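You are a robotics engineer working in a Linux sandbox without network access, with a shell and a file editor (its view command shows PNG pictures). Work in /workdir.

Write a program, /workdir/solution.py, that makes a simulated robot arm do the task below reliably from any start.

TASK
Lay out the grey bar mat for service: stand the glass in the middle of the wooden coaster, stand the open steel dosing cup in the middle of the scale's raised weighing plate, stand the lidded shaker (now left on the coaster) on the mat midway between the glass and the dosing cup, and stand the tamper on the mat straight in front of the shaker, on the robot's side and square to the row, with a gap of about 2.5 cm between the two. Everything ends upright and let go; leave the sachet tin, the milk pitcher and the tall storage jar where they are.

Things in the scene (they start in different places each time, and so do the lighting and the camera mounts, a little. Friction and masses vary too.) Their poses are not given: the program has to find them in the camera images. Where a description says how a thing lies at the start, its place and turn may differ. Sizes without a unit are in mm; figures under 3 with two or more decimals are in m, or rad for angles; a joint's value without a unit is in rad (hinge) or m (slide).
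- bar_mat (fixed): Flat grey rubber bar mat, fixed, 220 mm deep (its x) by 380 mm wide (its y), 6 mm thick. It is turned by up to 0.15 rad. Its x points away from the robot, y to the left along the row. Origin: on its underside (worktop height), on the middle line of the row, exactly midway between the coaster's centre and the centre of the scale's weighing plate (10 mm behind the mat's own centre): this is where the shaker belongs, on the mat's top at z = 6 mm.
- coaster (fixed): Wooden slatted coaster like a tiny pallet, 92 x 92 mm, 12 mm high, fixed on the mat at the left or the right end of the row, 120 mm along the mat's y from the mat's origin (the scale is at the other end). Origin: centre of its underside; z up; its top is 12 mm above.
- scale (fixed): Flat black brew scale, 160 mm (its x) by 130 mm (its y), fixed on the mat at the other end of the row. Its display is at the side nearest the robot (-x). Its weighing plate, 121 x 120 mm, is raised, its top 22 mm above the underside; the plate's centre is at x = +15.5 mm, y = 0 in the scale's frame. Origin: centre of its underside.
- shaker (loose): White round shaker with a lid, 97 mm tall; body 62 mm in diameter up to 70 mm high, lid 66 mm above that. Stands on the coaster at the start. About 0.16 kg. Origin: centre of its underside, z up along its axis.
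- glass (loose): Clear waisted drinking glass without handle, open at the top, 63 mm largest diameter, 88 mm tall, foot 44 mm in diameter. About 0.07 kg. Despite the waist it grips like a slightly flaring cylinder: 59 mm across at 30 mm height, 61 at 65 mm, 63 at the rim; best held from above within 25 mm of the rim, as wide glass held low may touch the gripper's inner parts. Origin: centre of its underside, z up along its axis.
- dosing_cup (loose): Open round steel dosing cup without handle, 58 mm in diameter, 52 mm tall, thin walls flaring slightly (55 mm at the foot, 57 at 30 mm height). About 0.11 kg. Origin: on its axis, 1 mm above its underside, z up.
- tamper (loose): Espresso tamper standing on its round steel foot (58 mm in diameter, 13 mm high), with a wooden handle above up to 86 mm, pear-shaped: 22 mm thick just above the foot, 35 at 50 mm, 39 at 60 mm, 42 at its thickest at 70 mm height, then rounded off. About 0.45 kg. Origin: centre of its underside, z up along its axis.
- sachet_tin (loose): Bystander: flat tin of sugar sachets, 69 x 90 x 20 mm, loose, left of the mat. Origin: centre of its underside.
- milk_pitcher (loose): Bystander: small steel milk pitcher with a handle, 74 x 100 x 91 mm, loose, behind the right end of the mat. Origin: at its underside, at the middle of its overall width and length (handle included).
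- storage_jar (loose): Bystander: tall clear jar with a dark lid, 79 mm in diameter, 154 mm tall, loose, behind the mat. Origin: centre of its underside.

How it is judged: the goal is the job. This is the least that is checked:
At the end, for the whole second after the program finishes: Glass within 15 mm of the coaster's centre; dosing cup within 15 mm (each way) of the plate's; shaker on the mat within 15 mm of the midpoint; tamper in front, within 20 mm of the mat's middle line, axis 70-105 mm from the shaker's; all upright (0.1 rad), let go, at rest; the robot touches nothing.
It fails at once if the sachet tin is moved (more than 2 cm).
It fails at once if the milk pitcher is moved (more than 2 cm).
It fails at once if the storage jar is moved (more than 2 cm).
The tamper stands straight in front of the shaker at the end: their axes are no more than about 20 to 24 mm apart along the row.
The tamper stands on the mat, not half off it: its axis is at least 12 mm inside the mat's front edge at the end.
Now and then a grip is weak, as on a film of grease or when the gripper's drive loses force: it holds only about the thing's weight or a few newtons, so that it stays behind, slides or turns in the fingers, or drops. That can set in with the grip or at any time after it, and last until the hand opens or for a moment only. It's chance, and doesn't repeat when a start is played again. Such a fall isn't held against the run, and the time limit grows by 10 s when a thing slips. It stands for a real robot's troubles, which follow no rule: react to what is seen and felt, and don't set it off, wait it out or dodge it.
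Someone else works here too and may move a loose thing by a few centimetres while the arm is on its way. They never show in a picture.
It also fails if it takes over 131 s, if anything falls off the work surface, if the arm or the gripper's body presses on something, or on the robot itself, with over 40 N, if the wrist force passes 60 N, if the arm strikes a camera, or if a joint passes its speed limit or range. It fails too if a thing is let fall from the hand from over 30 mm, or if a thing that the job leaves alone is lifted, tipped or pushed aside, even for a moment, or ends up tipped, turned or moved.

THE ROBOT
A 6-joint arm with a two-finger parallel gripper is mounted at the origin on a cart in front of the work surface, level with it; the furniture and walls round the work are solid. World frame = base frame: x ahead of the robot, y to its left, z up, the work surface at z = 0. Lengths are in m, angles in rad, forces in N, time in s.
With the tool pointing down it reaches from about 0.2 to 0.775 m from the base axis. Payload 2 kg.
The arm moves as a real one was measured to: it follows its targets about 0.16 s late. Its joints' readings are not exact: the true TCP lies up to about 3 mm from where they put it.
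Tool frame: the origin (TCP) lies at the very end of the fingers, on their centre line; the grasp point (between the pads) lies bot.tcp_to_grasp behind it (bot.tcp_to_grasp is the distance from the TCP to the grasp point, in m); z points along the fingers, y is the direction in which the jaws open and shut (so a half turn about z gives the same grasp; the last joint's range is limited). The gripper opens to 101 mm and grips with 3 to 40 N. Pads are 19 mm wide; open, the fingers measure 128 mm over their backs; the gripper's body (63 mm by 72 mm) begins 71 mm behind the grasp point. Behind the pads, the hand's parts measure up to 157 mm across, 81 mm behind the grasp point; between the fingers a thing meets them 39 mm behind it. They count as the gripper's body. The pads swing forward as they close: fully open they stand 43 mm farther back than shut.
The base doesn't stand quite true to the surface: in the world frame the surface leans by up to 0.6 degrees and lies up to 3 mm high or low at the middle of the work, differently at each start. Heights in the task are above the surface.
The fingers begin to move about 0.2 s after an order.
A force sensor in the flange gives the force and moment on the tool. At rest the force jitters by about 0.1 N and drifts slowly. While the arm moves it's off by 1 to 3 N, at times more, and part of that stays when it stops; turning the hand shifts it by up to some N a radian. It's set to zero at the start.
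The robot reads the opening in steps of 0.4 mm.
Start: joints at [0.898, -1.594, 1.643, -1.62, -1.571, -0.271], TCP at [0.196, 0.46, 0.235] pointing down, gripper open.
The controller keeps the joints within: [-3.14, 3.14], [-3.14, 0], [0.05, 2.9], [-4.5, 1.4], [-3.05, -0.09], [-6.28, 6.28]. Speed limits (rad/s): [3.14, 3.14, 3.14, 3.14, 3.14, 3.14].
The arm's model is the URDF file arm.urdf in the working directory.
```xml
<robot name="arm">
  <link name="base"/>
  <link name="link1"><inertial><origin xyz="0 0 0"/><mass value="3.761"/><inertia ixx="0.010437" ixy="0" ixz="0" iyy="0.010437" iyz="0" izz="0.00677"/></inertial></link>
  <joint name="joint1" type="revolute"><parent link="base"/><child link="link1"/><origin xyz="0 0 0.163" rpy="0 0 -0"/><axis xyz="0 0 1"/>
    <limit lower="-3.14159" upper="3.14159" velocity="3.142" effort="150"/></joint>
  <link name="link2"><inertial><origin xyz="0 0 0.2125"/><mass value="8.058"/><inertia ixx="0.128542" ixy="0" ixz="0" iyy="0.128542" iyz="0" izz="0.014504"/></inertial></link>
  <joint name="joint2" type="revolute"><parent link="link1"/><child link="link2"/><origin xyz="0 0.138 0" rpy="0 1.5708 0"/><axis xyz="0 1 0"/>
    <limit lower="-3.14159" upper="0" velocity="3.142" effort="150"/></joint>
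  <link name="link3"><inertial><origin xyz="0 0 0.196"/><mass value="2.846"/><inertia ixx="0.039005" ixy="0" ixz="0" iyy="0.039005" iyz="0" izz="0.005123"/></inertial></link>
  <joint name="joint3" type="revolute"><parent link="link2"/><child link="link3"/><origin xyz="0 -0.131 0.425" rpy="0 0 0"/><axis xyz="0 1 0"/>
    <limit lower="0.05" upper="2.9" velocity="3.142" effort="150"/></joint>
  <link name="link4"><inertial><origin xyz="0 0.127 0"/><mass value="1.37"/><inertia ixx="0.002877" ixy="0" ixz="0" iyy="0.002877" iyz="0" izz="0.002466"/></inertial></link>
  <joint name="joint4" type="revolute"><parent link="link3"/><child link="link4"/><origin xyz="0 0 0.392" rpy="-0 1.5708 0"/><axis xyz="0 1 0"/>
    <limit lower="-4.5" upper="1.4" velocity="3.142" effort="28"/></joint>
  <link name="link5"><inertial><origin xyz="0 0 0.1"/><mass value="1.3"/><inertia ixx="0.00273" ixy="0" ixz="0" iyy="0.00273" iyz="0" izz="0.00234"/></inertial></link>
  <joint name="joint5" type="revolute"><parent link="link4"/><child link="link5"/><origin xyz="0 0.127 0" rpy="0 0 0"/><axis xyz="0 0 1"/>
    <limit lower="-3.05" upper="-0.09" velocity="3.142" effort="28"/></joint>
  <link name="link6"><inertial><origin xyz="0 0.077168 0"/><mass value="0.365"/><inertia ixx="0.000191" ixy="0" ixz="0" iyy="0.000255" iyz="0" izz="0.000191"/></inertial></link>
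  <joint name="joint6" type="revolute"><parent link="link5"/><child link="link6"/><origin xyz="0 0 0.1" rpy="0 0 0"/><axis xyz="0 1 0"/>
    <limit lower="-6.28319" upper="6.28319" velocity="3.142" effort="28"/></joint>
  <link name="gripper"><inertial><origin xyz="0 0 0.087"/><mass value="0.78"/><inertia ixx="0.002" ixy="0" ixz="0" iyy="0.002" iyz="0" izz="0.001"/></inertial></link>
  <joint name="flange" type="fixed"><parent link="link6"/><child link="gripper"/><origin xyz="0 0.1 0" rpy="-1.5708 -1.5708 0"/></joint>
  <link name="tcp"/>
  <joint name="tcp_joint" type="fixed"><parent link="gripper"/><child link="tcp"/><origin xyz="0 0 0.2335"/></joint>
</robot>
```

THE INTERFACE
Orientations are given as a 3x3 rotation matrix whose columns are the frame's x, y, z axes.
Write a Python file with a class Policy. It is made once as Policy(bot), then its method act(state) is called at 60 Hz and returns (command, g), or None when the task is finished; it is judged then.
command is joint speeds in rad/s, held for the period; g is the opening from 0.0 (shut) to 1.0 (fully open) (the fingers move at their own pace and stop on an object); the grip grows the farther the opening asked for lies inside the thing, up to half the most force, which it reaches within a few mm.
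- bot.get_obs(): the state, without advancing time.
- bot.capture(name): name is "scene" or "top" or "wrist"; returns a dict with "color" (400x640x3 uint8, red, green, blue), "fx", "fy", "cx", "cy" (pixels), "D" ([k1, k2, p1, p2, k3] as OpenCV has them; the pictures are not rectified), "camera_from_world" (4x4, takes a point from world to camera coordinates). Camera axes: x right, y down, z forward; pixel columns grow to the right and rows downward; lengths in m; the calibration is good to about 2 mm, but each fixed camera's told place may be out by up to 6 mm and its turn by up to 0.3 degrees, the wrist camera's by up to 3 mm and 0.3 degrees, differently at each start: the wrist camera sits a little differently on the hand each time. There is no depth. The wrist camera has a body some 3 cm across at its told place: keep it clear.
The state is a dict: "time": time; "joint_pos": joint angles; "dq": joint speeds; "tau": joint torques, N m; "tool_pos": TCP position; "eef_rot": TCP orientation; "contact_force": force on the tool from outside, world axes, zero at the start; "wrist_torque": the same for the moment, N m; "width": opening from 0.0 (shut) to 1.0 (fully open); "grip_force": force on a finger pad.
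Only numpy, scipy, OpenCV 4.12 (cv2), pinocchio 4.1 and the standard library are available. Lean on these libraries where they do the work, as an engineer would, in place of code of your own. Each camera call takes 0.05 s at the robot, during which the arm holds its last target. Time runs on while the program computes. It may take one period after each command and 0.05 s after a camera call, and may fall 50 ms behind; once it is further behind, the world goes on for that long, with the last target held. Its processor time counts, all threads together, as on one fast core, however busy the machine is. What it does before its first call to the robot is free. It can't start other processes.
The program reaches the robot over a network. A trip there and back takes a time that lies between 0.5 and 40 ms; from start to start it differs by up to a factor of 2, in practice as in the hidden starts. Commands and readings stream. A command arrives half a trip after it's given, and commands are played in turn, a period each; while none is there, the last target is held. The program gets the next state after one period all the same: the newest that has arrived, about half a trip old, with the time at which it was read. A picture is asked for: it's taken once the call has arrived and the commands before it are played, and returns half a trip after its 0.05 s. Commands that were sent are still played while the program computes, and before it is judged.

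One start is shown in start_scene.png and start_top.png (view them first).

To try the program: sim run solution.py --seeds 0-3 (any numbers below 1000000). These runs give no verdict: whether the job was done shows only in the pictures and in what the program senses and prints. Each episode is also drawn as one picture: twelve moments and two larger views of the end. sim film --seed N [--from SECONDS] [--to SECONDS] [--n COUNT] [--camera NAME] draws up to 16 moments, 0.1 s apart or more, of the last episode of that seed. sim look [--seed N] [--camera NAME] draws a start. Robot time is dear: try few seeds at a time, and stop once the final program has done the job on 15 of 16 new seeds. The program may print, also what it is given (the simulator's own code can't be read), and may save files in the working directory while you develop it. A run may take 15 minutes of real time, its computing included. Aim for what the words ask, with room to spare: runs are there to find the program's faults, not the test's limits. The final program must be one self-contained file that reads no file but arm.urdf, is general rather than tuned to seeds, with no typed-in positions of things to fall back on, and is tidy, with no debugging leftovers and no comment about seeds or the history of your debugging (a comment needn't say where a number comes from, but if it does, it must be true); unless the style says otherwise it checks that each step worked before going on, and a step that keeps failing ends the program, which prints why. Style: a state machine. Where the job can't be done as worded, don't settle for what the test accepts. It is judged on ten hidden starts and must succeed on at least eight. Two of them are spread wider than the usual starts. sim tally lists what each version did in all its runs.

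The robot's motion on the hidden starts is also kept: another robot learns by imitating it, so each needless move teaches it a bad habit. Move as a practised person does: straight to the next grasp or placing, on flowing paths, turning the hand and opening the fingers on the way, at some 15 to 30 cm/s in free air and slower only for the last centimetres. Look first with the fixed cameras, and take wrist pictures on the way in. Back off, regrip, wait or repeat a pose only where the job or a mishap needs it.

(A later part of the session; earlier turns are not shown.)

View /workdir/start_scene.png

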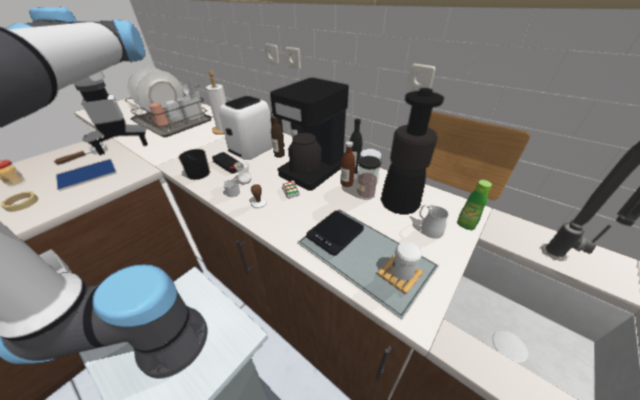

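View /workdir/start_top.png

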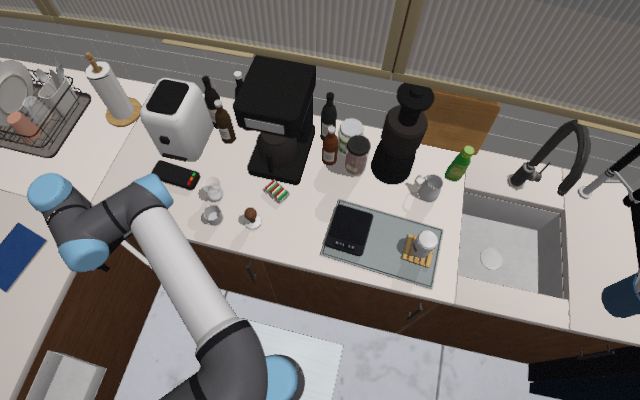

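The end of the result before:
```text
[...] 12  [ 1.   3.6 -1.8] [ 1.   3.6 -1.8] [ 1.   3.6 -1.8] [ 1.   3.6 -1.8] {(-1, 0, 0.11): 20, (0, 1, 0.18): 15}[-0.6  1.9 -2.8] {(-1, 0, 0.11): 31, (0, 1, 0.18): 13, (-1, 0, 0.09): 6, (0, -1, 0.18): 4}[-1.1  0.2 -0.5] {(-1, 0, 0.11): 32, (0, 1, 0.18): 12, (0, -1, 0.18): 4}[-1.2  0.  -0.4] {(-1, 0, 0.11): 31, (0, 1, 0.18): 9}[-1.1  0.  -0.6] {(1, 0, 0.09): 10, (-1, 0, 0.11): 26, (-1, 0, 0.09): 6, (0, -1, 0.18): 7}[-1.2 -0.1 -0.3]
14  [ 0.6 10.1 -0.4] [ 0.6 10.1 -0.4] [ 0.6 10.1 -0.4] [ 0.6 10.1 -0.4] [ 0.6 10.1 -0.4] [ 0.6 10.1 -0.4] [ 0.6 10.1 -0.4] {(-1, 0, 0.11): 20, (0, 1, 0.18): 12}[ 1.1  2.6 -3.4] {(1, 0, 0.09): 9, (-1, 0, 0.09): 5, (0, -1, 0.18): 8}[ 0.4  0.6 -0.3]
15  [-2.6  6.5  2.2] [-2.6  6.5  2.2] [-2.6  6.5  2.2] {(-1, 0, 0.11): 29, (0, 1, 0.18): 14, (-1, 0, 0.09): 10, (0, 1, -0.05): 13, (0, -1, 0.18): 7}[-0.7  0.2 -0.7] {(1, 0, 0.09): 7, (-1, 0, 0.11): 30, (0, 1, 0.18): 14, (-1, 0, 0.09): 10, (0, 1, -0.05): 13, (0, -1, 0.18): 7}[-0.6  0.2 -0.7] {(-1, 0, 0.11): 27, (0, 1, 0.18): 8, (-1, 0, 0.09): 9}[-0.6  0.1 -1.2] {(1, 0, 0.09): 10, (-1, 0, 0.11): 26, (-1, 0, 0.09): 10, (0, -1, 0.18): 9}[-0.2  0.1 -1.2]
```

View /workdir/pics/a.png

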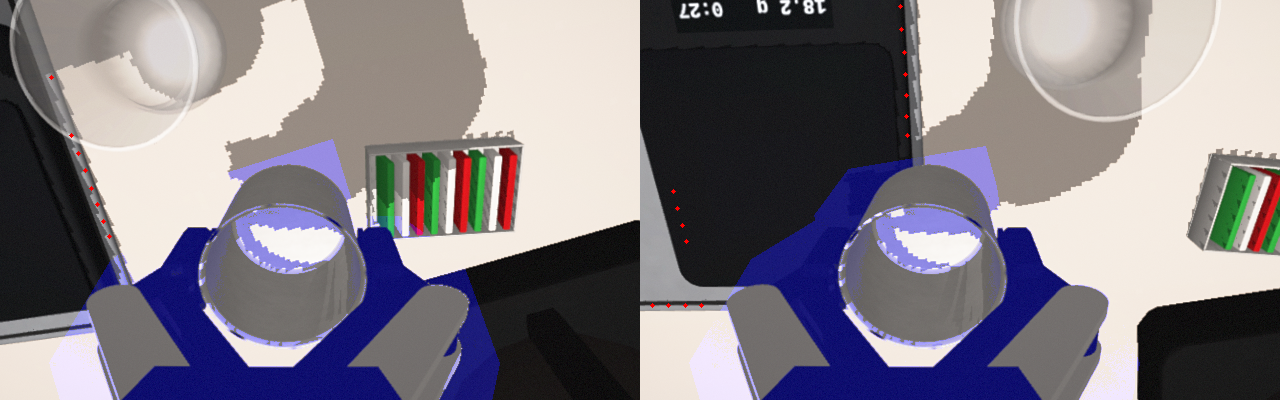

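```bash
cd /workdir/dev; python3 - <<'E'
from ed import *
edit("ROW_STAGGER = 0.010   ","ROW_STAGGER = 0.0078  ","(-0.096, 0.062, -0.065, 0.065) ","(-0.094, 0.064, -0.065, 0.065) ",
'''            strength = np.minimum(inner, outer) - middle
''','''            strength = np.minimum(inner, outer) - middle
            strength[self.covers(self.scale_box, scans[:, len(offsets) // 2], 0.01)] = 0
''',"int(way > 0.32) + [0.06]","int(way > 0.32) + [0.045]",
'''        if score > SEEN:
            self.hold =''','''        if score > SEEN - 0.07:
            self.hold =''')
E
cd ..; python3 dev/t19.py | sed 's/{[^}]*}//g' | awk '{print $1, $(NF-3),$(NF-2),$(NF-1),$NF}'; awk 'length>110{print FILENAME":"FNR}' solution.py; cat solution.py | sed -n 1,420p
```

```bash
cd /workdir; sed -n '420,$p' solution.py
```

```text
200 -2.2] [-0. -1. -1.5]
201 2.6] [-0.1 -0.1 0.1]
202 4.1] [-1.5 4.7 4.1]
203 [ 0.2 -0.7 -1.1]
204 -0.4] [-0.7 0.8 -0.3]
205 [ 0.3 0. -0.3]
206 1.7] [-0.1 -1. -0.7]
207 [ 1.5 -0.4 -1.8]
2 1.3] [-1.7 1. 0.7]
4 -2.4] [-2.6 1. -1.7]
7 ] [-1.4 1.3 0.7]
12 -0.5] [-1.2 -0.1 -0.3]
14 [ 0.5 0.6 -0.3]
15 -1.1] [-0.1 0.1 -1.2]
"""Lay out the bar mat for service: glass, dosing cup, shaker and tamper."""
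import itertools

import cv2
import numpy as np
import pinocchio as pin
from scipy import interpolate, ndimage, optimize, spatial

cv2.setNumThreads(1)

UP = np.array([0.0, 0.0, 1.0])

# ---------------------------------------------------------------- the things

WORK_AREA = (0.34, 0.68, -0.55, 0.56)                   # x and y limits of the search
MAT_TOP, COASTER_TOP, PLATE_TOP = 0.006, 0.018, 0.028   # above the worktop
MAT_BOX = (-0.120, 0.100, -0.190, 0.190)                # x and y limits in the mat's frame
MAT_LINE_INSET, MAT_LINE_TOP = 0.0075, 0.0085           # the dark line round the mat
ROW_HALF = 0.120                                        # origin to coaster and to plate, in y
ROW_STAGGER = 0.0078                                    # plate behind, coaster before it, in x
SCALE_BOX = (-0.094, 0.064, -0.065, 0.065)              # its outline, about the plate's centre
SCALE_NEAR, SCALE_FAR = 0.012, 0.024                    # heights at which that outline shows
COASTER_HALF, PLATE_HALF = 0.046, 0.060
TAMPER_AHEAD = 0.031 + 0.025 + 0.029                    # shaker's radius, gap, tamper's radius


class Shape:
    """A solid of revolution, given by (radius, height) pairs in mm from the bottom up."""

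    FACETS = 48

    def __init__(self, name, profile, rims, grip_height, grip_width, clear=False):
        self.name, self.clear = name, clear
        self.profile = np.array(profile, float) / 1000
        self.radius, self.height = self.profile.max(axis=0)
        self.grip_height, self.grip_width = grip_height, grip_width
        corners = np.vstack([[0, 0], self.profile, [0, self.height]])
        rings = np.vstack([np.linspace(a, b, int(abs(b - a)[1] / 0.005) + 1, endpoint=False)
                           for a, b in zip(corners, corners[1:])] + [corners[-1]])
        turn = np.linspace(0, 2 * np.pi, self.FACETS, endpoint=False)
        r, z = rings.T[:, :, None]
        mesh = np.dstack([r * np.cos(turn), r * np.sin(turn), z + 0 * turn])
        beside = np.roll(mesh, -1, axis=1)
        self.centres = (mesh[:-1] + beside[1:]) / 2
        self.normals = np.cross(beside[:-1] - mesh[1:], beside[1:] - mesh[:-1])
        self.ring_edges = np.stack([mesh[1:-1], beside[1:-1]], axis=2)
        self.side_edges = np.stack([beside[:-1], beside[1:]], axis=2)
        self.is_rim = np.array([np.isclose(ring, self.profile[rims]).all(axis=1).any()
                                for ring in rings[1:-1]])[:, None]

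    def outline(self, eye):
        """The edges (n x 2 x 3) that show from `eye`, all in the shape's own frame."""
        front = ((eye - self.centres) * self.normals).sum(axis=2) > 0
        on_ring = (front[1:] != front[:-1]) | (self.is_rim & (front[1:] | front[:-1] | self.clear))
        edges = np.vstack([self.ring_edges[on_ring],
                           self.side_edges[front != np.roll(front, -1, axis=1)]])
        if self.clear:
            return edges
        middle = edges.mean(axis=1)
        ray = unit(eye - middle)
        probe = middle[:, None] + ray[:, None] * np.linspace(0.004, 0.1, 17)[:, None]
        wall = np.interp(probe[..., 2], self.profile[:, 1], self.profile[:, 0], 0, 0)
        return edges[(np.hypot(probe[..., 0], probe[..., 1]) > wall - 0.001).all(axis=1)]


# Profiles are as the cameras see them. The grip height is the fingertips' above the underside.
CUP = Shape("dosing cup", [(27, 0), (29.3, 52)], rims=[1], grip_height=0.024, grip_width=0.057)
SHAKER = Shape("shaker", [(30, 0), (32, 68), (29.5, 71), (32, 90), (28, 97)],
               rims=[3, 4], grip_height=0.067, grip_width=0.064)
GLASS = Shape("glass", [(19, 0), (25, 7), (28, 18), (27, 30), (22.5, 46), (23.5, 55), (28.5, 72), (31.3, 88),
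                        (29.8, 88)], rims=[7, 8], grip_height=0.055, grip_width=0.061, clear=True)
TAMPER = Shape("tamper", [(29, 0), (29, 6), (11, 14), (12, 26), (17.5, 50), (19.3, 60), (21, 70),
                          (19.5, 79), (12.5, 86)], rims=[1], grip_height=0.053, grip_width=0.041)


def unit(v):
    return v / np.linalg.norm(v, axis=-1, keepdims=True)


def about_z(angle):
    return pin.rpy.rpyToMatrix(0.0, 0.0, float(angle))


def grid(*axes):
    """All combinations of the given coordinates, one to a row."""
    return np.stack(np.meshgrid(*axes, indexing="ij"), axis=-1).reshape(-1, len(axes))


def span(reach, step):
    n = int(round(reach / step))
    return np.arange(-n, n + 1) * step


# ---------------------------------------------------------------- pictures

class View:
    """One calibrated picture, with a map of its edges' directions."""

    def __init__(self, shot):
        self.color = shot["color"]
        self.rot, self.shift = shot["camera_from_world"][:3, :3], shot["camera_from_world"][:3, 3]
        self.eye = -self.rot.T @ self.shift
        self.lens = [float(shot[key]) for key in ("fx", "fy", "cx", "cy")]
        self.k1, self.k2, self.p1, self.p2, self.k3 = map(float, shot["D"])
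        self.clear = np.ones(self.color.shape[:2], np.float32)
        self.grey = np.log(cv2.cvtColor(self.color, cv2.COLOR_RGB2GRAY).astype(np.float32) + 20)
        self.sharp = self._edge_field()
        self.soft = cv2.GaussianBlur(self.sharp, (0, 0), 1.5)

    def hide(self, frame, hulls):
        """Mask out convex point sets, given in `frame`."""
        for hull in hulls:
            corners = self.project(hull @ frame.rotation.T + frame.translation).astype(np.int32)
            for image in (self.clear, self.sharp, self.soft):
                cv2.fillConvexPoly(image, cv2.convexHull(corners), 0)

    def _edge_field(self):
        """Edge direction as a doubled angle, so that faint and strong edges count much alike."""
        smooth = cv2.GaussianBlur(self.grey, (0, 0), 0.7)
        gx, gy = (cv2.Scharr(smooth, cv2.CV_32F, *d, scale=1 / 32) for d in ((1, 0), (0, 1)))
        level = cv2.GaussianBlur(gx * gx + gy * gy, (0, 0), 1.5) + 0.005 ** 2
        field = cv2.merge([(gx * gx - gy * gy) / level, 2 * gx * gy / level, self.clear])
        return cv2.GaussianBlur(field, (0, 0), 0.7)

    def _pixels(self, x, y, z):
        z = np.maximum(z, 0.01)
        x, y = x / z, y / z
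        r2 = np.minimum(x * x + y * y, 3)
        bend = 1 + r2 * (self.k1 + r2 * (self.k2 + r2 * self.k3))
        u, v = x * bend, y * bend
        if self.p1 or self.p2:
            u += 2 * self.p1 * x * y + self.p2 * (r2 + 2 * x * x)
            v += 2 * self.p2 * x * y + self.p1 * (r2 + 2 * y * y)
        fx, fy, cx, cy = self.lens
        return u * fx + cx, v * fy + cy

    def project(self, points):
        local = (points @ self.rot.T + self.shift).astype(np.float32)
        return np.stack(self._pixels(*np.moveaxis(local, -1, 0)), axis=-1)

    def sample(self, image, points):
        """The image's values where a 2-D array of world points shows; zero outside it."""
        return cv2.remap(image, self.project(points), None, cv2.INTER_LINEAR)

    def match(self, edges, places, field, count):
        """How well the picture shows `edges` when they are shifted to each of `places`."""
        ends = self.project(edges + places.mean(axis=0))
        along = ends[:, 1] - ends[:, 0]
        length = np.cumsum(np.hypot(*along.T))
        pick = np.searchsorted(length, (np.arange(count) + 0.5) / count * length[-1])
        angle = 2 * np.arctan2(along[pick, 1], along[pick, 0])
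        points = (edges[pick].mean(axis=1) @ self.rot.T).astype(np.float32)
        origins = (places @ self.rot.T + self.shift).astype(np.float32)
        u, v = self._pixels(*(origins[:, None, k] + points[:, k] for k in range(3)))
        seen = cv2.remap(field, u, v, cv2.INTER_LINEAR)
        agree = -(seen[..., 0] * np.cos(angle) + seen[..., 1] * np.sin(angle)).sum(axis=1)
        return agree / np.maximum(seen[..., 2].sum(axis=1), 0.7 * count)

    def match_shape(self, shape, places, field, count, rot=np.eye(3)):
        edges = shape.outline(rot.T @ (self.eye - places.mean(axis=0))) @ rot.T
        return self.match(edges, places, field, count)

    def score_map(self, shape, xs, ys, z, field, count, tile=20):
        """Match an upright shape over a grid; its outline is worked out afresh for each tile."""
        scores = np.empty((len(xs), len(ys)), np.float32)
        for i in range(0, len(xs), tile):
            for j in range(0, len(ys), tile):
                block = scores[i:i + tile, j:j + tile]
                places = grid(xs[i:i + tile], ys[j:j + tile], [z])
                block[:] = self.match_shape(shape, places, field, count).reshape(block.shape)
        return scores


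def locate(view, shape, guess, reach, drops=(0.0,), avoid=(), rot=np.eye(3)):
    """Find a shape near `guess` in a wrist picture; gives its place and the score.

    The search covers `reach` to each side, at each of `drops` below the guess. One picture says
    little about height, so the guessed height is given up only for a clearly better fit.
    """
    step = 0.01 * np.linalg.norm(view.eye - guess - rot[:, 2] * shape.height)
    places = guess + grid(span(reach, step), span(reach, step), np.negative(drops))
    scores = view.match_shape(shape, places, view.soft, 64, rot)
    scores -= np.linalg.norm(places - guess, axis=1)
    for other in avoid:
        scores[np.hypot(*(places - other)[:, :2].T) < 0.045] = -1
    place = places[scores.argmax()]
    for across, along in ((step, span(0.006, 0.002)), (step / 3, span(0.002, 0.001))):
        ray = view.eye - place - rot[:, 2] * shape.height
        steps = grid(span(across, across / 3), span(across, across / 3), along)
        places = place + steps @ np.array([[1, 0, 0], [0, 1, 0], ray / ray[2]])
        scores = view.match_shape(shape, places, view.sharp, 96, rot)
        best = np.argmax(scores - np.minimum(12 * np.abs(places[:, 2] - guess[2]), 0.08))
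        place = places[best]
    return place, scores[best]


def tilted(tilt, heading):
    """The rotation that leans an upright thing by `tilt` towards `heading`."""
    return pin.exp3(tilt * np.array([-np.sin(heading), np.cos(heading), 0.0]))


def locate_dropped(view, mat, shape, guess, avoid):
    """Find a thing that stands, or leans on an edge, round `guess`; gives place, rotation and score."""
    fits = []
    for corner in grid([-0.06, 0.06], [-0.06, 0.06], [0.0]):
        nearby = guess + corner + grid(span(0.06, 0.02), span(0.06, 0.02), [0.0])
        for z in np.unique(mat.support(nearby)):
            centre = np.r_[(guess + corner)[:2], z]
            for rot in [np.eye(3)] + [tilted(0.25, k * np.pi / 4) for k in range(8)]:
                place, score = locate(view, shape, centre, 0.06, avoid=avoid, rot=rot)
                upright = rot[2, 2] == 1
                if upright and abs(mat.support(place) - z) < 0.001:
                    fits.append((place, rot, score))
                elif not upright and not mat.level(place, shape.radius):
                    fits.append((place, rot, score - 0.05))
    place, rot, score = max(fits, key=lambda fit: fit[2], default=(guess, np.eye(3), 0.0))
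    if not mat.level(place, shape.radius):
        top = place + rot[:, 2] * shape.height
        rots = [tilted(tilt, k * np.pi / 8) for tilt in (0.1, 0.2, 0.3) for k in range(16)] + [np.eye(3)]
        fits = [(*locate(view, shape, top - r[:, 2] * shape.height, 0.005, rot=r), r) for r in rots]
        place, score, rot = max(fits, key=lambda fit: fit[1])
    return place, rot, score


def box_sides(box):
    """A rectangle's sides, each as (outward normal, distance from the origin, from, to)."""
    x0, x1, y0, y1 = box
    return [((1, 0), x1, y0, y1), ((-1, 0), -x0, y0, y1), ((0, 1), y1, x0, x1), ((0, -1), -y0, x0, x1)]


def side_points(side, z, trim=0.0):
    normal, distance, start, stop = side
    along = np.arange(start + trim, stop - trim + 1e-6, 0.01)
    return np.c_[np.outer(along, np.abs(normal)[::-1]) + np.multiply(normal, distance), along * 0 + z]


class Mat:
    """The bar mat's pose: first from the fixed cameras, then refined by wrist pictures."""

    DOUBT = np.array([0.005, 0.005, 0.004, 0.01])   # of the first estimate: x, y, z, turn

    def __init__(self, views):
        sides = [side_points(side, MAT_TOP) for side in box_sides(MAT_BOX)]
        border = np.vstack([np.stack([p[:-1], p[1:]], axis=1) for p in sides])

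        def search(view, field, places, turns):
            scores = np.array([view.match(border @ about_z(turn).T, places, field, 80) for turn in turns])
            i, j = np.unravel_index(scores.argmax(), scores.shape)
            return np.r_[places[j], turns[i]], scores.max()

        x0, x1, y0, y1 = WORK_AREA
        places = grid(np.arange(x0 + 0.07, x1, 0.008), np.arange(y0 + 0.12, y1 - 0.15, 0.008), [0.0])
        rough, _ = search(views[0], views[0].soft, places, span(0.24, 0.04))
        places = rough[:3] + grid(span(0.021, 0.0015), span(0.021, 0.0015), [0.0])
        fits = [search(view, view.sharp, places, rough[3] + span(0.04, 0.01)) for view in views]
        self.score = min(score for _, score in fits)
        self.first = self.pose = np.mean([pose for pose, _ in fits], axis=0)
        self.camera_errors = [(pose - self.pose)[:3] for pose, _ in fits]
        patch = grid(span(0.04, 0.01), span(0.04, 0.01), [PLATE_TOP])
        left, right = (np.median(views[0].sample(views[0].grey, self.to_world(patch + [0, y, 0])[None]))
                       for y in (ROW_HALF, -ROW_HALF))
        self.plate = np.array([ROW_STAGGER, ROW_HALF if left < right else -ROW_HALF])
        self.scale_box = SCALE_BOX + self.plate.repeat(2)
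        self.coaster_box = np.array([-1, 1, -1, 1]) * COASTER_HALF - self.plate.repeat(2)
        self.sightings = np.empty((0, 9))

    def to_world(self, points):
        return np.asarray(points) @ about_z(self.pose[3]).T + self.pose[:3]

    def to_mat(self, points):
        return (points - self.pose[:3]) @ about_z(self.pose[3])

    def covers(self, box, points, margin=0.0):
        x, y, _ = np.moveaxis(self.to_mat(points), -1, 0)
        return (x > box[0] - margin) & (x < box[1] + margin) & (y > box[2] - margin) & (y < box[3] + margin)

    def support(self, points, margin=0.0):
        """The height of whatever a thing would stand on at these places."""
        return self.pose[2] + np.select(
            [self.covers(box, points, margin) for box in (self.scale_box, self.coaster_box, MAT_BOX)],
            [PLATE_TOP, COASTER_TOP, MAT_TOP], 0.0)

    def level(self, points, radius):
        """Whether a foot of this radius would stand clear of all steps at these places."""
        plate_box = np.array([-1, 1, -1, 1]) * PLATE_HALF + self.plate.repeat(2)
        tops = [(self.scale_box, plate_box), (self.coaster_box,) * 2, (MAT_BOX,) * 2]
        return np.select([self.covers(outer, points, radius) for outer, _ in tops],
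                         [self.covers(inner, points, -radius) for _, inner in tops], True)

    def goal(self, shape):
        return self.to_world({CUP: (*self.plate, PLATE_TOP), GLASS: (*-self.plate, COASTER_TOP),
                              SHAKER: (0, 0, MAT_TOP), TAMPER: (-TAMPER_AHEAD, 0, MAT_TOP)}[shape])

    def refine(self, view):
        """Add what a wrist picture shows of the mat's dark line and the scale's outline."""
        line = np.add(MAT_BOX, np.array([1, -1, 1, -1]) * MAT_LINE_INSET)
        eye = self.to_mat(view.eye)
        found = [self._sight(view, side, MAT_LINE_TOP, True) for side in box_sides(line)]
        for side in box_sides(self.scale_box):
            z = SCALE_NEAR if eye[:2] @ side[0] > side[1] else SCALE_FAR
            found.append(self._sight(view, side, z, False))
        self.sightings = np.vstack([self.sightings, *found])[-400:]
        if not len(self.sightings):
            return
        point, slope, normal = self.sightings[:, 0:2], self.sightings[:, 2:4], self.sightings[:, 4:6]
        distance, level, weight = self.sightings[:, 6:].T

        def misfit(pose):
            seen = point + slope * (pose[2] - level)[:, None] - pose[:2]
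            off = ((seen @ about_z(pose[3])[:2, :2]) * normal).sum(axis=1) - distance
            return np.r_[weight * np.arcsinh(off / 0.0015), (pose - self.first) / self.DOUBT]

        self.pose = optimize.least_squares(misfit, self.pose, x_scale=self.DOUBT, max_nfev=10, ftol=1e-3).x

    def _sight(self, view, side, z, is_line):
        """Points of one straight edge, found by scanning the picture across it."""
        offsets = span(0.016 if len(self.sightings) < 60 else 0.011, 0.0005)
        scans = self.to_world(side_points(side, z, 0.018)[:, None] + np.outer(offsets, [*side[0], 0]))
        grey = view.sample(view.grey, scans)
        inner, middle, outer = grey[:, :-12], grey[:, 6:-6], grey[:, 12:]
        if is_line:
            strength = np.minimum(inner, outer) - middle
            strength[self.covers(self.scale_box, scans[:, len(offsets) // 2], 0.01)] = 0
        else:
            dark_so_far = np.maximum.accumulate(inner, axis=1) < grey.min(axis=1, keepdims=True) + 0.3
            strength = (grey[:, 8:-4] - grey[:, 4:-8]) * dark_so_far
        good = (strength.max(axis=1) > 0.25) & (view.sample(view.clear, scans).min(axis=1) > 0.99)
        best = strength.argmax(axis=1)
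        if good.any():
            good &= np.abs(best - np.median(best[good])) < 5
        if good.sum() < 4:
            return np.empty((0, 9))
        points = scans[good, best[good] + 6]
        rays = points - view.eye
        return np.c_[points[:, :2], rays[:, :2] / rays[:, 2:],
                     np.tile([*side[0], side[1], self.pose[2], 0.5 if is_line else 0.35], (len(points), 1))]


def colour_cue(view, shape, places):
    """Adds to the outline's score: the tamper's handle is brown, the glass's bulb light and bluish."""
    red, _, blue = cv2.split(np.log(view.color.astype(np.float32) + 20))
    if shape is TAMPER:
        return np.clip(view.sample(red - blue, places + UP * 0.068) - 0.3, -0.3, 0)
    if shape is GLASS:
        bulb = places + UP * 0.01
        tint = cv2.GaussianBlur(blue - red, (0, 0), 2) - cv2.GaussianBlur(blue - red, (0, 0), 6)
        light = view.sample(cv2.GaussianBlur(view.grey, (0, 0), 2), bulb)
        return (4 * np.clip(view.sample(tint, bulb), -0.02, 0.02)
                + 0.5 * np.clip(light - np.percentile(light, 70) + 0.2, -0.4, 0))
    return 0.0


def fixed_scores(views, mat, shape, xs, ys, z):
    """How well the two fixed cameras, taken together, show an upright shape at each grid place."""
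    total = 0
    for view, (dx, dy, _) in zip(views, mat.camera_errors):
        scores = view.score_map(shape, xs + dx, ys + dy, z, view.sharp, 64)
        scores += colour_cue(view, shape, grid(xs + dx, ys + dy, [z]).reshape(len(xs), len(ys), 3))
        total = total + 0.7 * ndimage.maximum_filter(scores, 3) + 0.3 * scores
    return total / len(views)


def find_anywhere(views, mat, shape, avoid):
    """The likeliest place for a thing in the whole work area, and its score."""
    x0, x1, y0, y1 = WORK_AREA
    xs, ys = np.arange(x0, x1, 0.004), np.arange(y0, y1, 0.004)
    places = grid(xs, ys, [MAT_TOP / 2])
    scores = fixed_scores(views, mat, shape, xs, ys, MAT_TOP / 2).ravel()
    scores[spatial.cKDTree(np.array(avoid)[:, :2]).query(places[:, :2])[0] < 0.055] = 0
    return places[scores.argmax()], scores.max()


def find_loose(views, mat):
    """The places of the four things at the start, each with its score."""
    x0, x1, y0, y1 = WORK_AREA
    xs, ys = np.arange(x0, x1, 0.004), np.arange(mat.pose[1], y1, 0.004)
    places = grid(xs, ys, [0.0])
    free = ~mat.covers(MAT_BOX, places, 0.01)
    maps = {shape: fixed_scores(views, mat, shape, xs, ys, 0.0).ravel() for shape in (TAMPER, CUP, GLASS)}

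    def assign(order):
        found, left = {}, free.copy()
        for shape in order:
            best = np.argmax(maps[shape] * left)
            found[shape] = places[best], maps[shape][best]
            left &= np.linalg.norm(places - places[best], axis=1) > 0.055
        return found

    found = max(map(assign, itertools.permutations(maps)), key=lambda f: sum(s for _, s in f.values()))
    x, y, z = mat.goal(GLASS)
    xs, ys = x + span(0.04, 0.004), y + span(0.04, 0.004)
    scores = fixed_scores(views, mat, SHAKER, xs, ys, z).ravel()
    found[SHAKER] = grid(xs, ys, [z])[scores.argmax()], scores.max()
    return found


def find_clutter(views, mat, spots):
    """Dark appliances and the striped sachet tin, as upright posts (x, y, radius, top)."""
    x0, x1, y0, y1 = WORK_AREA
    cell = 0.012
    xs, ys = np.arange(x0 + 0.02, x1 + 0.08, cell), np.arange(y0, y1 + 0.12, cell)
    zs = np.arange(0.005, 0.36, 0.015)
    columns = grid(xs, ys, zs).reshape(-1, len(zs), 3)
    solid = True
    for view in views:
        red, _, blue = cv2.split(view.sample(view.color, columns).astype(np.float32))
        dark = (red < 0.4 * np.percentile(red[:, 0], 70)) & (blue > 0.7 * red - 6)   # not the brown tamper
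        solid = solid & (dark | (view.sample(view.clear, columns) < 0.5))
    tops = np.cumprod(solid, axis=1).sum(axis=1) * 0.015
    red, green, blue = cv2.split(views[0].color.astype(np.float32))
    striped = (red > 1.8 * green + 10) | (green > 1.15 * np.maximum(red, blue) + 10)
    striped = cv2.dilate(striped.astype(np.uint8), np.ones((5, 5), np.uint8))
    feet = columns[:, 0]
    tin = views[0].sample(striped, feet[:, None] + UP * 0.015)[:, 0] > 0
    tops[tin] = np.maximum(tops[tin], 0.035)
    tops[mat.covers(MAT_BOX, feet, 0.015)] = 0
    for spot in spots:
        tops[np.hypot(*(feet - spot)[:, :2].T) < 0.04] = 0
    tops = tops.reshape(len(xs), len(ys))
    rim = ((tops > 0) & (tops > ndimage.minimum_filter(tops, 3))).ravel()
```

```text
    rim = ((tops > 0) & (tops > ndimage.minimum_filter(tops, 3))).ravel()
    return np.c_[feet[rim, :2], np.full(rim.sum(), 0.7 * cell), tops.ravel()[rim]]


# ---------------------------------------------------------------- the arm and hand

PERIOD = 1 / 60
FULL_WIDTH = 0.101
FREE_SPEED, CARRY_SPEED, TOUCH_SPEED, TURN_SPEED = 0.28, 0.20, 0.02, 1.4
HIGHEST = 0.18          # of the TCP, so that the wrist stays under the wall cabinets
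FACING = np.pi          # the hand's yaw with its camera on the robot's side


def hand_rotation(yaw):
    return about_z(yaw) @ np.diag([1.0, -1.0, -1.0])


def fingertip_lag(width):
    """How far the fingertips stand behind the TCP, modelled as a swing on 55 mm links."""
    return 0.055 * (0.998 - np.sqrt(1 - min(0.0576 + width / 0.11, 0.98) ** 2))


def hand_discs(width):
    """The hand seen from above, as discs (x, y, radius, underside above the TCP)."""
    lag = fingertip_lag(width)
    fingers = [(0, sign * (width / 2 + out), radius, lag + up) for sign in (-1, 1)
               for out, radius, up in ((0.005, 0.011, 0.0), (0.012, 0.018, 0.025))]
    return np.array(fingers + [(0, 0, 0.046, 0.08), (0.082, 0, 0.03, 0.15)])


def hand_hulls(width):
    """Convex point sets, in the tool frame, that cover what the wrist camera sees of the hand."""
    lag, half = fingertip_lag(width), width / 2
    hulls = [grid([-0.021, 0.021], [-0.042, 0.042], [-0.1])]
    for sign in (-1, 1):
        tip = grid([-0.012, 0.012], sign * np.array([half - 0.003, half + 0.016]), [-lag])
        knuckle = grid([-0.014, 0.014], sign * np.array([half - 0.002, half + 0.028]), [-lag - 0.04])
        root = grid([-0.016, 0.016], sign * np.array([0.005, half + 0.02]), [-0.1])
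        hulls += [np.vstack([tip, knuckle]), np.vstack([knuckle, root])]
    return hulls


def gaps(poses, discs, posts):
    """Sideways gaps between each disc of the hand and each post, at each pose (x, y, z, yaw)."""
    poses, discs, posts = (np.asarray(a, np.float32) for a in (poses, discs, posts))
    cos, sin = np.cos(poses[..., 3:]), np.sin(poses[..., 3:])
    x = poses[..., 0:1] + cos * discs[:, 0] + sin * discs[:, 1]
    y = poses[..., 1:2] + sin * discs[:, 0] - cos * discs[:, 1]
    dx, dy = x[..., None] - posts[:, 0], y[..., None] - posts[:, 1]
    return np.sqrt(dx * dx + dy * dy) - discs[:, 2:3] - posts[:, 2]


def finger_room(poses, width, posts):
    """The least gap between the open hand and any post that is level with it, at each pose."""
    discs = hand_discs(width)
    level_with = posts[:, 3] > poses[:, 2, None, None] + discs[:, 3:] - 0.008
    return np.where(level_with, gaps(poses, discs, posts), 1).min(axis=(1, 2))


def best_yaw(tcp, width, posts, liked):
    """The hand's yaw nearest to `liked` that leaves the open fingers room."""
    yaws = FACING + span(1.5, 0.05)
    room = finger_room(np.c_[np.tile(tcp, (len(yaws), 1)), yaws], width, posts)
    return yaws[np.argmax(np.minimum(room, 0.025) - 0.004 * (yaws - liked) ** 2)]


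def ramped(along, heights):
    """The lowest profile over the given heights that has gentle slopes and no dips."""
    heights = (heights - 0.25 * np.abs(along[:, None] - along)).max(axis=1)
    return np.minimum(np.maximum.accumulate(heights), np.maximum.accumulate(heights[::-1])[::-1])


def plan_path(start, end, discs, posts, floor, bows, rise, sink, corner):
    """An arch from one pose to another that passes round or over the posts.

    `floor` gives the least TCP height for an array of poses, `bows` the sideways bends to try.
    The path begins with `rise` straight up and ends with `sink` straight down, and it rounds
    into these over the distance `corner`.
    """
    u = (1 - np.cos(np.linspace(0, np.pi, 41)))[:, None] / 2
    aside = np.array([start[1] - end[1], end[0] - start[0], 0, 0])
    direct = np.linalg.norm(aside) + 1e-6
    knot = min(0.12 / direct, 1 / 3)
    bends = interpolate.CubicSpline([0, knot, 1 - knot, 1], grid([0.0], bows, bows, [0.0]),
                                    axis=1, bc_type="natural")(u[:, 0])
    paths = start + u * (end - start) + bends[..., None] * aside / direct
    paths[..., 3] = start[3] + np.minimum(u[:, 0] / 0.85, 1) * (end[3] - start[3])
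    nearest, farthest = min(start[0], end[0], WORK_AREA[0] + 0.03), max(start[0], end[0]) + 0.015
    paths = paths[(paths[..., 0] - start[0] - u[:, 0] * (end - start)[0]).max(axis=1) < 0.06]
    paths = paths[(paths[..., 0].min(axis=1) > nearest - 1e-3) & (paths[..., 0].max(axis=1) < farthest)]
    near = spatial.cKDTree(paths[..., :2].reshape(-1, 2)).query(posts[:, :2])[0] < 0.09 + posts[:, 2]
    posts = posts[near]
    needed, crowding = floor(paths), np.zeros(len(paths))
    for disc in discs:
        tall = posts[posts[:, 3] + 0.02 - disc[3] > needed.min()]
        if len(tall):
            room = gaps(paths, disc[None], tall)[..., 0, :]
            needed = np.maximum(needed, np.where(room < 0.015, tall[:, 3] + 0.02 - disc[3], 0).max(axis=2))
            crowding = np.maximum(crowding, np.clip(0.045 - room.min(axis=2), 0, 0.03).mean(axis=1))
    needed = np.minimum(needed, HIGHEST)
    lengths = np.linalg.norm(np.diff(paths[..., :2], axis=1), axis=2).sum(axis=1)
    best = np.argmin(lengths + 1.5 * needed.max(axis=1) + needed.mean(axis=1) + 5 * crowding)
    path, along = paths[best], u[:, 0] * (lengths[best] + 1e-6)
    heights = needed[best].copy()
    ends = (start[2] + rise, end[2] + sink)
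    heights[[0, -1]] = np.maximum(heights[[0, -1]], ends)
    heights = ramped(along, heights)
    for z, distance in zip(ends, (along, along[-1] - along)):
        heights -= np.maximum(heights - z, 0) * (1 - np.sqrt(np.minimum(distance / corner, 1))) ** 2
    blocked = needed[best] > floor(path)
    path[:, 2] = np.where(blocked, np.maximum(heights, needed[best] - 0.008), heights)
    return np.vstack([start, path, end])


class Arm:
    """Follows a queue of hand poses (x, y, z, yaw), smoothed, and gives the joint speeds for it."""

    WINDOW = np.hanning(21)[1:-1] / np.hanning(21).sum()

    def __init__(self, model, state):
        self.model, self.data, self.tcp = model, model.createData(), model.getFrameId("tcp")
        self.joints = np.array(state["joint_pos"], float)
        rot = state["eef_rot"]
        self.halt(np.r_[state["tool_pos"], np.arctan2(rot[1, 0], rot[0, 0]) % (2 * np.pi)])

    def halt(self, pose=None):
        """Drop the plan and stay at the present target, or go at once to a pose close by."""
        if pose is not None:
            self.pose = np.array(pose)
        self.recent = np.tile(self.pose, (len(self.WINDOW), 1))
        self.queue = self.recent[:0]

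    @property
    def lead(self):
        """The pose from which a new plan carries on."""
        return self.recent[-1].copy()

    @property
    def end(self):
        return self.queue[-1].copy() if len(self.queue) else self.lead

    @property
    def done(self):
        return not len(self.queue) and np.ptp(self.recent, axis=0).max() < 1e-5

    def follow(self, path, first_speed, top_speed, last_speed, creep=0.0):
        """Plan to run along a path, easing in and out; its last `creep` goes at `last_speed`."""
        steps = np.diff(path, axis=0)
        effort = np.r_[0, np.cumsum(np.maximum(np.linalg.norm(steps[:, :3], axis=1),
                                               np.abs(steps[:, 3]) * top_speed / TURN_SPEED) + 1e-9)]
        at, stops = 0.0, []
        while at < effort[-1]:
            braking = last_speed ** 2 + 2 * 0.35 * max(effort[-1] - creep - at, 0)
            at += PERIOD * min(top_speed, np.sqrt(first_speed ** 2 + 2 * 0.6 * at), np.sqrt(braking))
            stops.append(at)
        self.queue = np.column_stack([np.interp(stops, effort, column) for column in path.T])

    def nudge(self, shift):
        """Ease the rest of the plan over by a small shift."""
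        queue = np.vstack([self.queue, np.tile(self.end, (max(6 - len(self.queue), 0), 1))])
        share = np.minimum(np.arange(1, len(queue) + 1) / np.clip(len(queue) // 2, 6, 18), 1)
        self.queue = queue + np.outer(share, np.r_[shift, 0])

    def step(self):
        self.recent = np.vstack([self.recent[1:], self.queue[0] if len(self.queue) else self.lead])
        self.queue = self.queue[1:]
        self.pose = self.WINDOW @ self.recent
        joints = self.joints.copy()
        for _ in range(2):
            jacobian = pin.computeFrameJacobian(self.model, self.data, joints, self.tcp,
                                                pin.LOCAL_WORLD_ALIGNED)
            now = pin.updateFramePlacement(self.model, self.data, self.tcp)
            error = np.r_[self.pose[:3] - now.translation,
                          pin.log3(hand_rotation(self.pose[3]) @ now.rotation.T)]
            joints += np.linalg.solve(jacobian, error)
        speeds = (joints - self.joints) / PERIOD
        speeds /= max(1, np.abs(speeds).max() / 2.5)
        self.joints = self.joints + speeds * PERIOD
        return speeds

    def hulls(self, joints):
        """Convex point sets that cover the arm's links, to mask them in the fixed cameras."""
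        pin.framesForwardKinematics(self.model, self.data, np.asarray(joints))
        chain = [frame.translation for frame in list(self.data.oMi)[2:]]
        chain.insert(1, self.data.oMi[2].act(UP * 0.425))
        chain.append(self.data.oMf[self.tcp].translation)
        ball = 0.058 * unit(np.delete(grid(*[[-1, 0, 1]] * 3), 13, axis=0))
        return [np.vstack([a + ball, b + ball]) for a, b in zip(chain, chain[1:])]


# ---------------------------------------------------------------- the job

ORDER = (CUP, SHAKER, GLASS, TAMPER)
JAW_ROOM, SQUEEZE = 0.026, 0.012     # the jaws' opening beyond, and inside, a thing's width
FIRM, WEAK = 12.0, 8.0               # grip forces
SEEN, SURE = 0.55, 0.8               # scores in a wrist picture
SEEN_FROM_AFAR = 0.3                 # least score in the fixed cameras
CLOSE_ENOUGH = 0.009
SKIM = 0.017                         # a carried thing's height over what is under it
LOOK_HEIGHT = 0.16
MAX_TRIES = 6


class Stuck(Exception):
    """A step keeps failing."""


class Policy:
    """A state machine: each state is a generator that yields once a period and returns the next.

    survey -> approach -> grip -> carry -> release -> approach ... -> withdraw.
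    A failing grip leads through set_aside and regrip, a lost thing through search.
    """

    def __init__(self, bot):
        self.model = pin.buildModelFromUrdf("arm.urdf")
        self.bot = bot
        self.state = self.arm = self.mat = self.clutter = self.mount = None
        self.opening = FULL_WIDTH
        self.spots = {}             # where each thing's underside is believed to be
        self.todo = list(ORDER)
        self.thing = None           # the one being fetched or carried
        self.lean = np.eye(3)       # its rotation, if it has come to rest against an edge
        self.hold = None            # its underside in the tool frame while it is held
        self.held_width = None
        self.just_placed = None
        self.tries = dict.fromkeys(ORDER, 0)
        self.machine = self.run()

    def act(self, state):
        self.state = state
        if self.arm is None:
            self.arm = Arm(self.model, state)
        try:
            next(self.machine)
        except StopIteration:
            return None
        return self.arm.step(), min(self.opening / FULL_WIDTH, 1.0)

    def run(self):
        step = self.survey
        try:
            while step:
                step = yield from step()
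        except Stuck as why:
            print(f"Giving up: {why}.")
        else:
            print("The mat is laid out.")

    # ------------------------------------------------------------ senses

    @property
    def tcp(self):
        return self.state["tool_pos"]

    @property
    def width(self):
        return self.state["width"] * FULL_WIDTH

    @property
    def lift_force(self):
        return self.state["contact_force"][2]

    @property
    def held_spot(self):
        return self.tcp + self.state["eef_rot"] @ self.hold

    @property
    def dropped(self):
        return self.width < self.held_width - 0.006

    def landed(self, forces):
        """Add the newest force to `forces`; says whether something has begun to push the hand up."""
        forces.append(self.lift_force)
        return len(forces) > 12 and forces[-1] - np.median(forces[-20:-3]) > 5

    def fixed_views(self):
        """The fixed cameras' pictures with the arm masked out."""
        views = [View(self.bot.capture(name)) for name in ("top", "scene")]
        for view in views:
            view.hide(pin.SE3.Identity(), self.arm.hulls(self.state["joint_pos"]))
        return views

    def wrist_view(self):
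        """A wrist picture with the hand masked out."""
        shot = self.bot.capture("wrist")
        view = View(shot)
        view.hide(self.hand_pose(shot), hand_hulls(self.width))
        return view

    def hand_pose(self, shot):
        """Where the hand was at the moment a wrist picture was taken."""
        return pin.SE3(np.linalg.inv(shot["camera_from_world"])) * self.mount

    def others(self, shape):
        return [spot for other, spot in self.spots.items() if other is not shape]

    def sight(self, view, shape, reach=0.06, least=SEEN):
        """Look for a thing round its known place and note where it is; says whether it was seen."""
        guess, rot = self.spots[shape].copy(), self.lean if shape is self.thing else np.eye(3)
        if rot[2, 2] == 1:
            guess[2] = self.mat.support(guess)
        place, score = locate(view, shape, guess, reach, avoid=self.others(shape), rot=rot)
        unmoved = np.linalg.norm((place - guess)[:2]) < 0.004
        seen = score > (least - 0.15 if unmoved else least)
        if seen:
            self.spots[shape] = place
        return seen

    def sight_neighbours(self, view):
        """Keep track of the waiting things that the picture shows."""
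        for shape in self.todo[1:]:
            top = self.spots[shape] + grid(span(0.03, 0.03), span(0.03, 0.03), [shape.height])
            if view.sample(view.clear, top[None]).mean() > 0.6:
                self.sight(view, shape, least=SEEN + 0.1)

    def sight_held(self):
        """See how the thing sits in the fingers, and the mat beyond it; gives how far it has slid."""
        shot = self.bot.capture("wrist")
        view, hand = View(shot), self.hand_pose(shot)
        place, score = locate(view, self.thing, hand.act(self.hold), 0.007, np.arange(-0.006, 0.032, 0.003))
        if score > SEEN - 0.07:
            self.hold = hand.actInv(place)
        r, tall = self.thing.radius, self.thing.height
        view.hide(hand, hand_hulls(self.width) + [self.hold + grid([-r, r], [-r, r], [0, -tall])])
        self.mat.refine(view)
        return self.hold[2] - self.grasp_depth

    def posts(self):
        """All that stands in the way, apart from the thing being handled."""
        things = [(*spot[:2], shape.radius + 0.002, spot[2] + shape.height)
                  for shape, spot in self.spots.items() if shape is not self.thing]
        return np.vstack([things, self.clutter])

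    def in_place(self, shape):
        return np.linalg.norm((self.spots[shape] - self.mat.goal(shape))[:2]) < CLOSE_ENOUGH

    # ------------------------------------------------------------ moves

    @property
    def grasp_depth(self):
        """The TCP's height above the thing's underside in a good grip."""
        return self.thing.grip_height - fingertip_lag(self.thing.grip_width)

    @property
    def open_width(self):
        return self.thing.grip_width + JAW_ROOM + (0.01 if self.lean[2, 2] < 1 else 0.0)

    def grasp_point(self):
        pads = self.thing.grip_height + 0.015
        return self.spots[self.thing] + self.lean[:, 2] * pads + UP * (self.grasp_depth - pads)

    def release_point(self, yaw):
        return self.mat.goal(self.thing) - hand_rotation(yaw) @ self.hold

    def plan_approach(self, liked_yaw, rise, first_speed):
        """From where the hand is, arch over to the thing and down round it."""
        start, tcp, posts = self.arm.lead, self.grasp_point(), self.posts()
        if self.lean[2, 2] < 0.99:  # closing along the lean stands the thing up
            liked_yaw = np.arctan2(self.lean[1, 2], self.lean[0, 2]) % np.pi + np.pi / 2
        end = np.r_[tcp, best_yaw(tcp, self.open_width, posts, liked_yaw)]
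        cruise = min(tcp[2] + min(0.045 + 0.4 * np.linalg.norm((end - start)[:2]), 0.11), LOOK_HEIGHT)
        path = plan_path(start, end, hand_discs(self.open_width), posts,
                         lambda poses: np.full(poses.shape[:-1], cruise), [0.0], rise, 0.045, 0.1)
        self.arm.follow(path, first_speed, FREE_SPEED, 0.06)

    def plan_carry(self):
        """Carry the thing low, round or over the others, and lower it slowly on to its goal."""
        shape, posts = self.thing, self.posts()
        yaw = best_yaw(self.release_point(FACING), self.open_width, posts, FACING + self.mat.pose[3])
        discs = np.vstack([hand_discs(self.width), (*self.hold[:2], shape.radius, -self.hold[2])])

        def floor(poses):
            return self.mat.support(poses[..., :3], shape.radius + 0.02) + SKIM + self.hold[2]

        end = np.r_[self.release_point(yaw), yaw]
        path = plan_path(self.arm.lead, end, discs, posts, floor, span(0.15, 0.025), 0.013, 0.012, 0.03)
        self.arm.follow(np.vstack([path, end - [0, 0, 0.02, 0]]), 0.05, CARRY_SPEED, TOUCH_SPEED, 0.026)

    def stop_here(self):
        """Stop a descent at the height that the hand has really reached."""
        self.arm.halt(np.r_[self.arm.pose[:2], self.tcp[2], self.arm.pose[3]])

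    def wait(self, seconds):
        for _ in range(round(seconds / PERIOD)):
            yield

    def move_through(self, *points, speed=FREE_SPEED):
        start = self.arm.lead
        self.arm.follow(np.array([start] + [np.r_[p, start[3]] for p in points]), 0.08, speed, 0.06)
        while not self.arm.done:
            yield

    def open_fingers(self):
        self.opening = self.open_width
        for _ in range(round(2.0 / PERIOD)):
            yield
            if self.width > self.thing.grip_width + 0.003 and self.state["grip_force"] < 0.5:
                return
        raise Stuck("the fingers do not open")

    def count_try(self):
        self.tries[self.thing] += 1
        if self.tries[self.thing] > MAX_TRIES:
            raise Stuck(f"the {self.thing.name} is not in its place after {MAX_TRIES} tries")

    # ------------------------------------------------------------ states

    def survey(self):
        """Find the mat, the things and the clutter with the fixed cameras."""
        camera = pin.SE3(np.array(self.bot.capture("wrist")["camera_from_world"]))
        self.mount = camera * pin.SE3(np.array(self.state["eef_rot"]), np.array(self.tcp))
        for _ in range(MAX_TRIES):
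            views = self.fixed_views()
            self.mat = Mat(views)
            found = find_loose(views, self.mat)
            scores = {"mat": self.mat.score} | {shape.name: score for shape, (_, score) in found.items()}
            missing = [name for name, score in scores.items() if score < SEEN_FROM_AFAR]
            if not missing:
                self.spots = {shape: place for shape, (place, _) in found.items()}
                self.clutter = find_clutter(views, self.mat, self.spots.values())
                return self.approach
            yield
        raise Stuck("the fixed cameras do not show the " + " or the ".join(missing))

    def approach(self):
        """Go to the next thing, looking at it on the way in, until the fingers are round it."""
        shape = self.thing = self.todo[0]
        self.count_try()
        self.plan_approach(0.3 * self.arm.lead[3] + 0.7 * FACING, 0.03 if self.just_placed else 0.0, 0.08)
        if self.just_placed:
            placed, self.just_placed = self.just_placed, None
            clear = self.tcp[2] + 0.035
            while self.tcp[2] < clear and not self.arm.done:
                yield
            if not self.check([placed]):
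                return self.search
        self.opening = self.open_width

        # Each look is due once the hand is this near the grasp: (sideways, above).
        looks = [(0.11, np.inf), (0.02, 0.075)]
        forces, swerves = [], 0
        while len(self.arm.queue) or looks:
            yield
            forces.append(self.lift_force)
            if forces[-1] - np.median(forces[-20:]) > 9:
                print(f"The fingers met something above the {shape.name}.")
                self.stop_here()
                return self.search
            offset = self.tcp - self.arm.end[:3]
            if not looks or np.hypot(*offset[:2]) > looks[0][0] or offset[2] > looks[0][1]:
                continue
            looks.pop(0)
            view, before = self.wrist_view(), self.posts()
            if not (self.sight(view, shape) or looks) or swerves > 2:
                print(f"The {shape.name} is not under the hand.")
                return self.search
            self.sight_neighbours(view)
            self.mat.refine(view)
            end, posts = self.arm.end, self.posts()
            shift = self.grasp_point() - end[:3]
            neighbour_moved = np.hypot(*(posts - before)[:, :2].T).max() > 0.012
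            crowded = neighbour_moved and finger_room(end[None], self.open_width, posts)[0] < 0.012
            if np.hypot(*shift[:2]) < (0.016 if looks else 0.008) and not crowded:
                self.arm.nudge(shift)
            elif looks:
                self.plan_approach(end[3], 0.0, 0.2)
            else:
                swerves += 1
                self.arm.halt()
                self.plan_approach(end[3], 0.0, 0.1)
                looks = [(0.005, 0.06)]
        yield from self.wait(0.12)
        return self.grip

    def grip(self):
        """Close the fingers and check that they hold the thing firmly."""
        shape = self.thing
        self.opening = shape.grip_width - SQUEEZE
        for _ in range(round(1.0 / PERIOD)):
            yield
            if self.state["grip_force"] > FIRM and abs(self.width - shape.grip_width) < 0.006:
                off = self.state["eef_rot"].T @ (self.grasp_point() - self.tcp)
                self.hold = np.array([off[0], 0.0, off[2] + self.grasp_depth])
                self.held_width, self.lean = self.width, np.eye(3)
                return self.carry
        print(f"No firm grip on the {shape.name}.")
        return self.regrip

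    def carry(self):
        """Lift the thing, take it to its goal and lower it until it stands."""
        shape = self.thing
        self.plan_carry()
        # Looks are due at these distances from the goal: after the lift, on the way, before landing.
        way = np.linalg.norm((self.arm.end[:3] - self.tcp)[:2])
        looks = [way] * int(way > 0.2) + [0.17] * int(way > 0.32) + [0.045]
        forces, steady_grip = [], None
        while not self.arm.done:
            yield
            yaw, grip = self.arm.end[3], self.state["grip_force"]
            aim = self.release_point(yaw)
            across = np.linalg.norm((self.tcp - aim)[:2])
            touching, lifted = self.landed(forces), len(forces) * PERIOD > 0.5
            lowering = lifted and not looks and across < 0.008
            if self.dropped:
                print(f"The {shape.name} slipped from the fingers.")
                self.spots[shape] = self.held_spot
                return self.search
            if lowering and (touching or self.tcp[2] < aim[2] - 0.007):
                break
            if grip < WEAK and not lowering:
                print(f"The grip on the {shape.name} has gone weak.")
                return self.set_aside
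            due = lifted and looks and across < looks[0] + 0.01
            if due or steady_grip and abs(grip - steady_grip) > 1.0 and not lowering:
                looks, steady_grip = looks[bool(due):], grip
                if self.sight_held() > 0.011:
                    print(f"The {shape.name} is sliding in the fingers.")
                    return self.set_aside
                self.arm.nudge(self.release_point(yaw) - aim)
        self.stop_here()
        return self.release

    def release(self):
        """Open the fingers round the standing thing."""
        self.spots[self.thing] = self.held_spot
        yield from self.open_fingers()
        self.just_placed = self.todo.pop(0)
        return self.approach if self.todo else self.withdraw

    def check(self, shapes):
        """Check in a wrist picture that things stand at their goals; those that do not are due again."""
        view = self.wrist_view()
        self.mat.refine(view)
        wrong = [shape for shape in shapes if not (self.sight(view, shape, 0.045) and self.in_place(shape))]
        for shape in wrong:
            print(f"The {shape.name} is not seen standing in its place.")
        self.todo[:0] = wrong
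        return not wrong

    def withdraw(self):
        """Rise clear to where the whole row shows, and check the layout."""
        start = self.arm.lead[:3]
        above = np.r_[((start + self.mat.goal(SHAKER)) / 2)[:2], LOOK_HEIGHT + 0.01]
        self.just_placed = None
        yield from self.move_through(start + UP * 0.06, above)
        yield from self.wait(0.1)
        return None if self.check(ORDER) else self.search

    def set_aside(self):
        """The grip is failing: stand the thing on the nearest level, free place."""
        shape = self.thing
        self.arm.halt()
        start = self.arm.lead
        shifts = grid(span(0.1, 0.005), span(0.1, 0.005), [0.0])
        places = start[:3] + hand_rotation(start[3]) @ self.hold + shifts
        discs = np.vstack([hand_discs(self.open_width)[:4], (0, 0, shape.radius, 0)])
        posts = self.posts()
        posts = posts[np.hypot(*(posts[:, :2] - start[:2]).T) < 0.22]
        room = gaps(np.c_[places, np.full(len(places), start[3])], discs, posts).min(axis=(1, 2), initial=1)
        good = self.mat.level(places, shape.profile[0, 0] + 0.003) & (room > 0.004)
        good &= places[:, 0] > WORK_AREA[0] + shape.radius
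        ground = self.mat.support(places)
        climb = np.maximum(ground + 0.012 - places[:, 2], 0) * shifts.any(axis=1)
        best = np.argmin(np.linalg.norm(shifts, axis=1) + 4 * climb + ~good)
        over = start + np.r_[shifts[best] + UP * climb[best], 0]
        down = np.r_[over[:2], ground[best] + self.grasp_depth - 0.003, over[3]]
        self.arm.follow(np.array([start, start + [0, 0, climb[best], 0], over, down]),
                        0.1, CARRY_SPEED, 1.5 * TOUCH_SPEED, max(over[2] - down[2], 0))
        forces = []
        while not self.arm.done and not self.dropped:
            yield
            if self.landed(forces) and np.linalg.norm((self.tcp - down[:3])[:2]) < 0.005:
                self.stop_here()
        self.spots[shape] = self.held_spot
        return self.search if self.dropped else self.regrip

    def regrip(self):
        """Let go of the standing thing and, if it is still between the fingers, take it afresh."""
        shape = self.thing
        self.count_try()
        yield from self.open_fingers()
        yield from self.wait(0.15)
        if not self.sight(self.wrist_view(), shape, 0.03):
            return self.search
        if np.linalg.norm((self.grasp_point() - self.tcp)[:2]) > 0.012:
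            return self.search
        yield from self.move_through(self.grasp_point(), speed=0.08)
        return self.grip

    def search(self):
        """After a mishap: let go, rise and find the thing again."""
        shape = self.thing = self.todo[0]
        self.lean = np.eye(3)
        self.arm.halt()
        self.opening = max(self.width, self.open_width)
        start = self.arm.lead[:3]
        above = np.r_[self.spots[shape][:2], LOOK_HEIGHT]
        yield from self.move_through(np.r_[start[:2], max(start[2], LOOK_HEIGHT - 0.03)], above)
        yield from self.wait(0.15)
        view = self.wrist_view()
        if not self.sight(view, shape, 0.08, SURE):
            others = self.others(shape)
            place, lean, score = locate_dropped(view, self.mat, shape, self.spots[shape], others)
            if score < SEEN + 0.1:
                avoid = [*others, above, *self.clutter[self.clutter[:, 3] > 0.05, :3]]
                place, score = find_anywhere(self.fixed_views(), self.mat, shape, avoid)
                if score < SEEN_FROM_AFAR + 0.1:
                    raise Stuck(f"the {shape.name} is not seen standing anywhere; it may have fallen over")
                self.spots[shape] = place
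                return self.approach
            self.spots[shape], self.lean = place, lean
        if self.in_place(shape) and self.lean[2, 2] == 1:
            self.todo.pop(0)
            return self.approach if self.todo else None
        return self.approach
```

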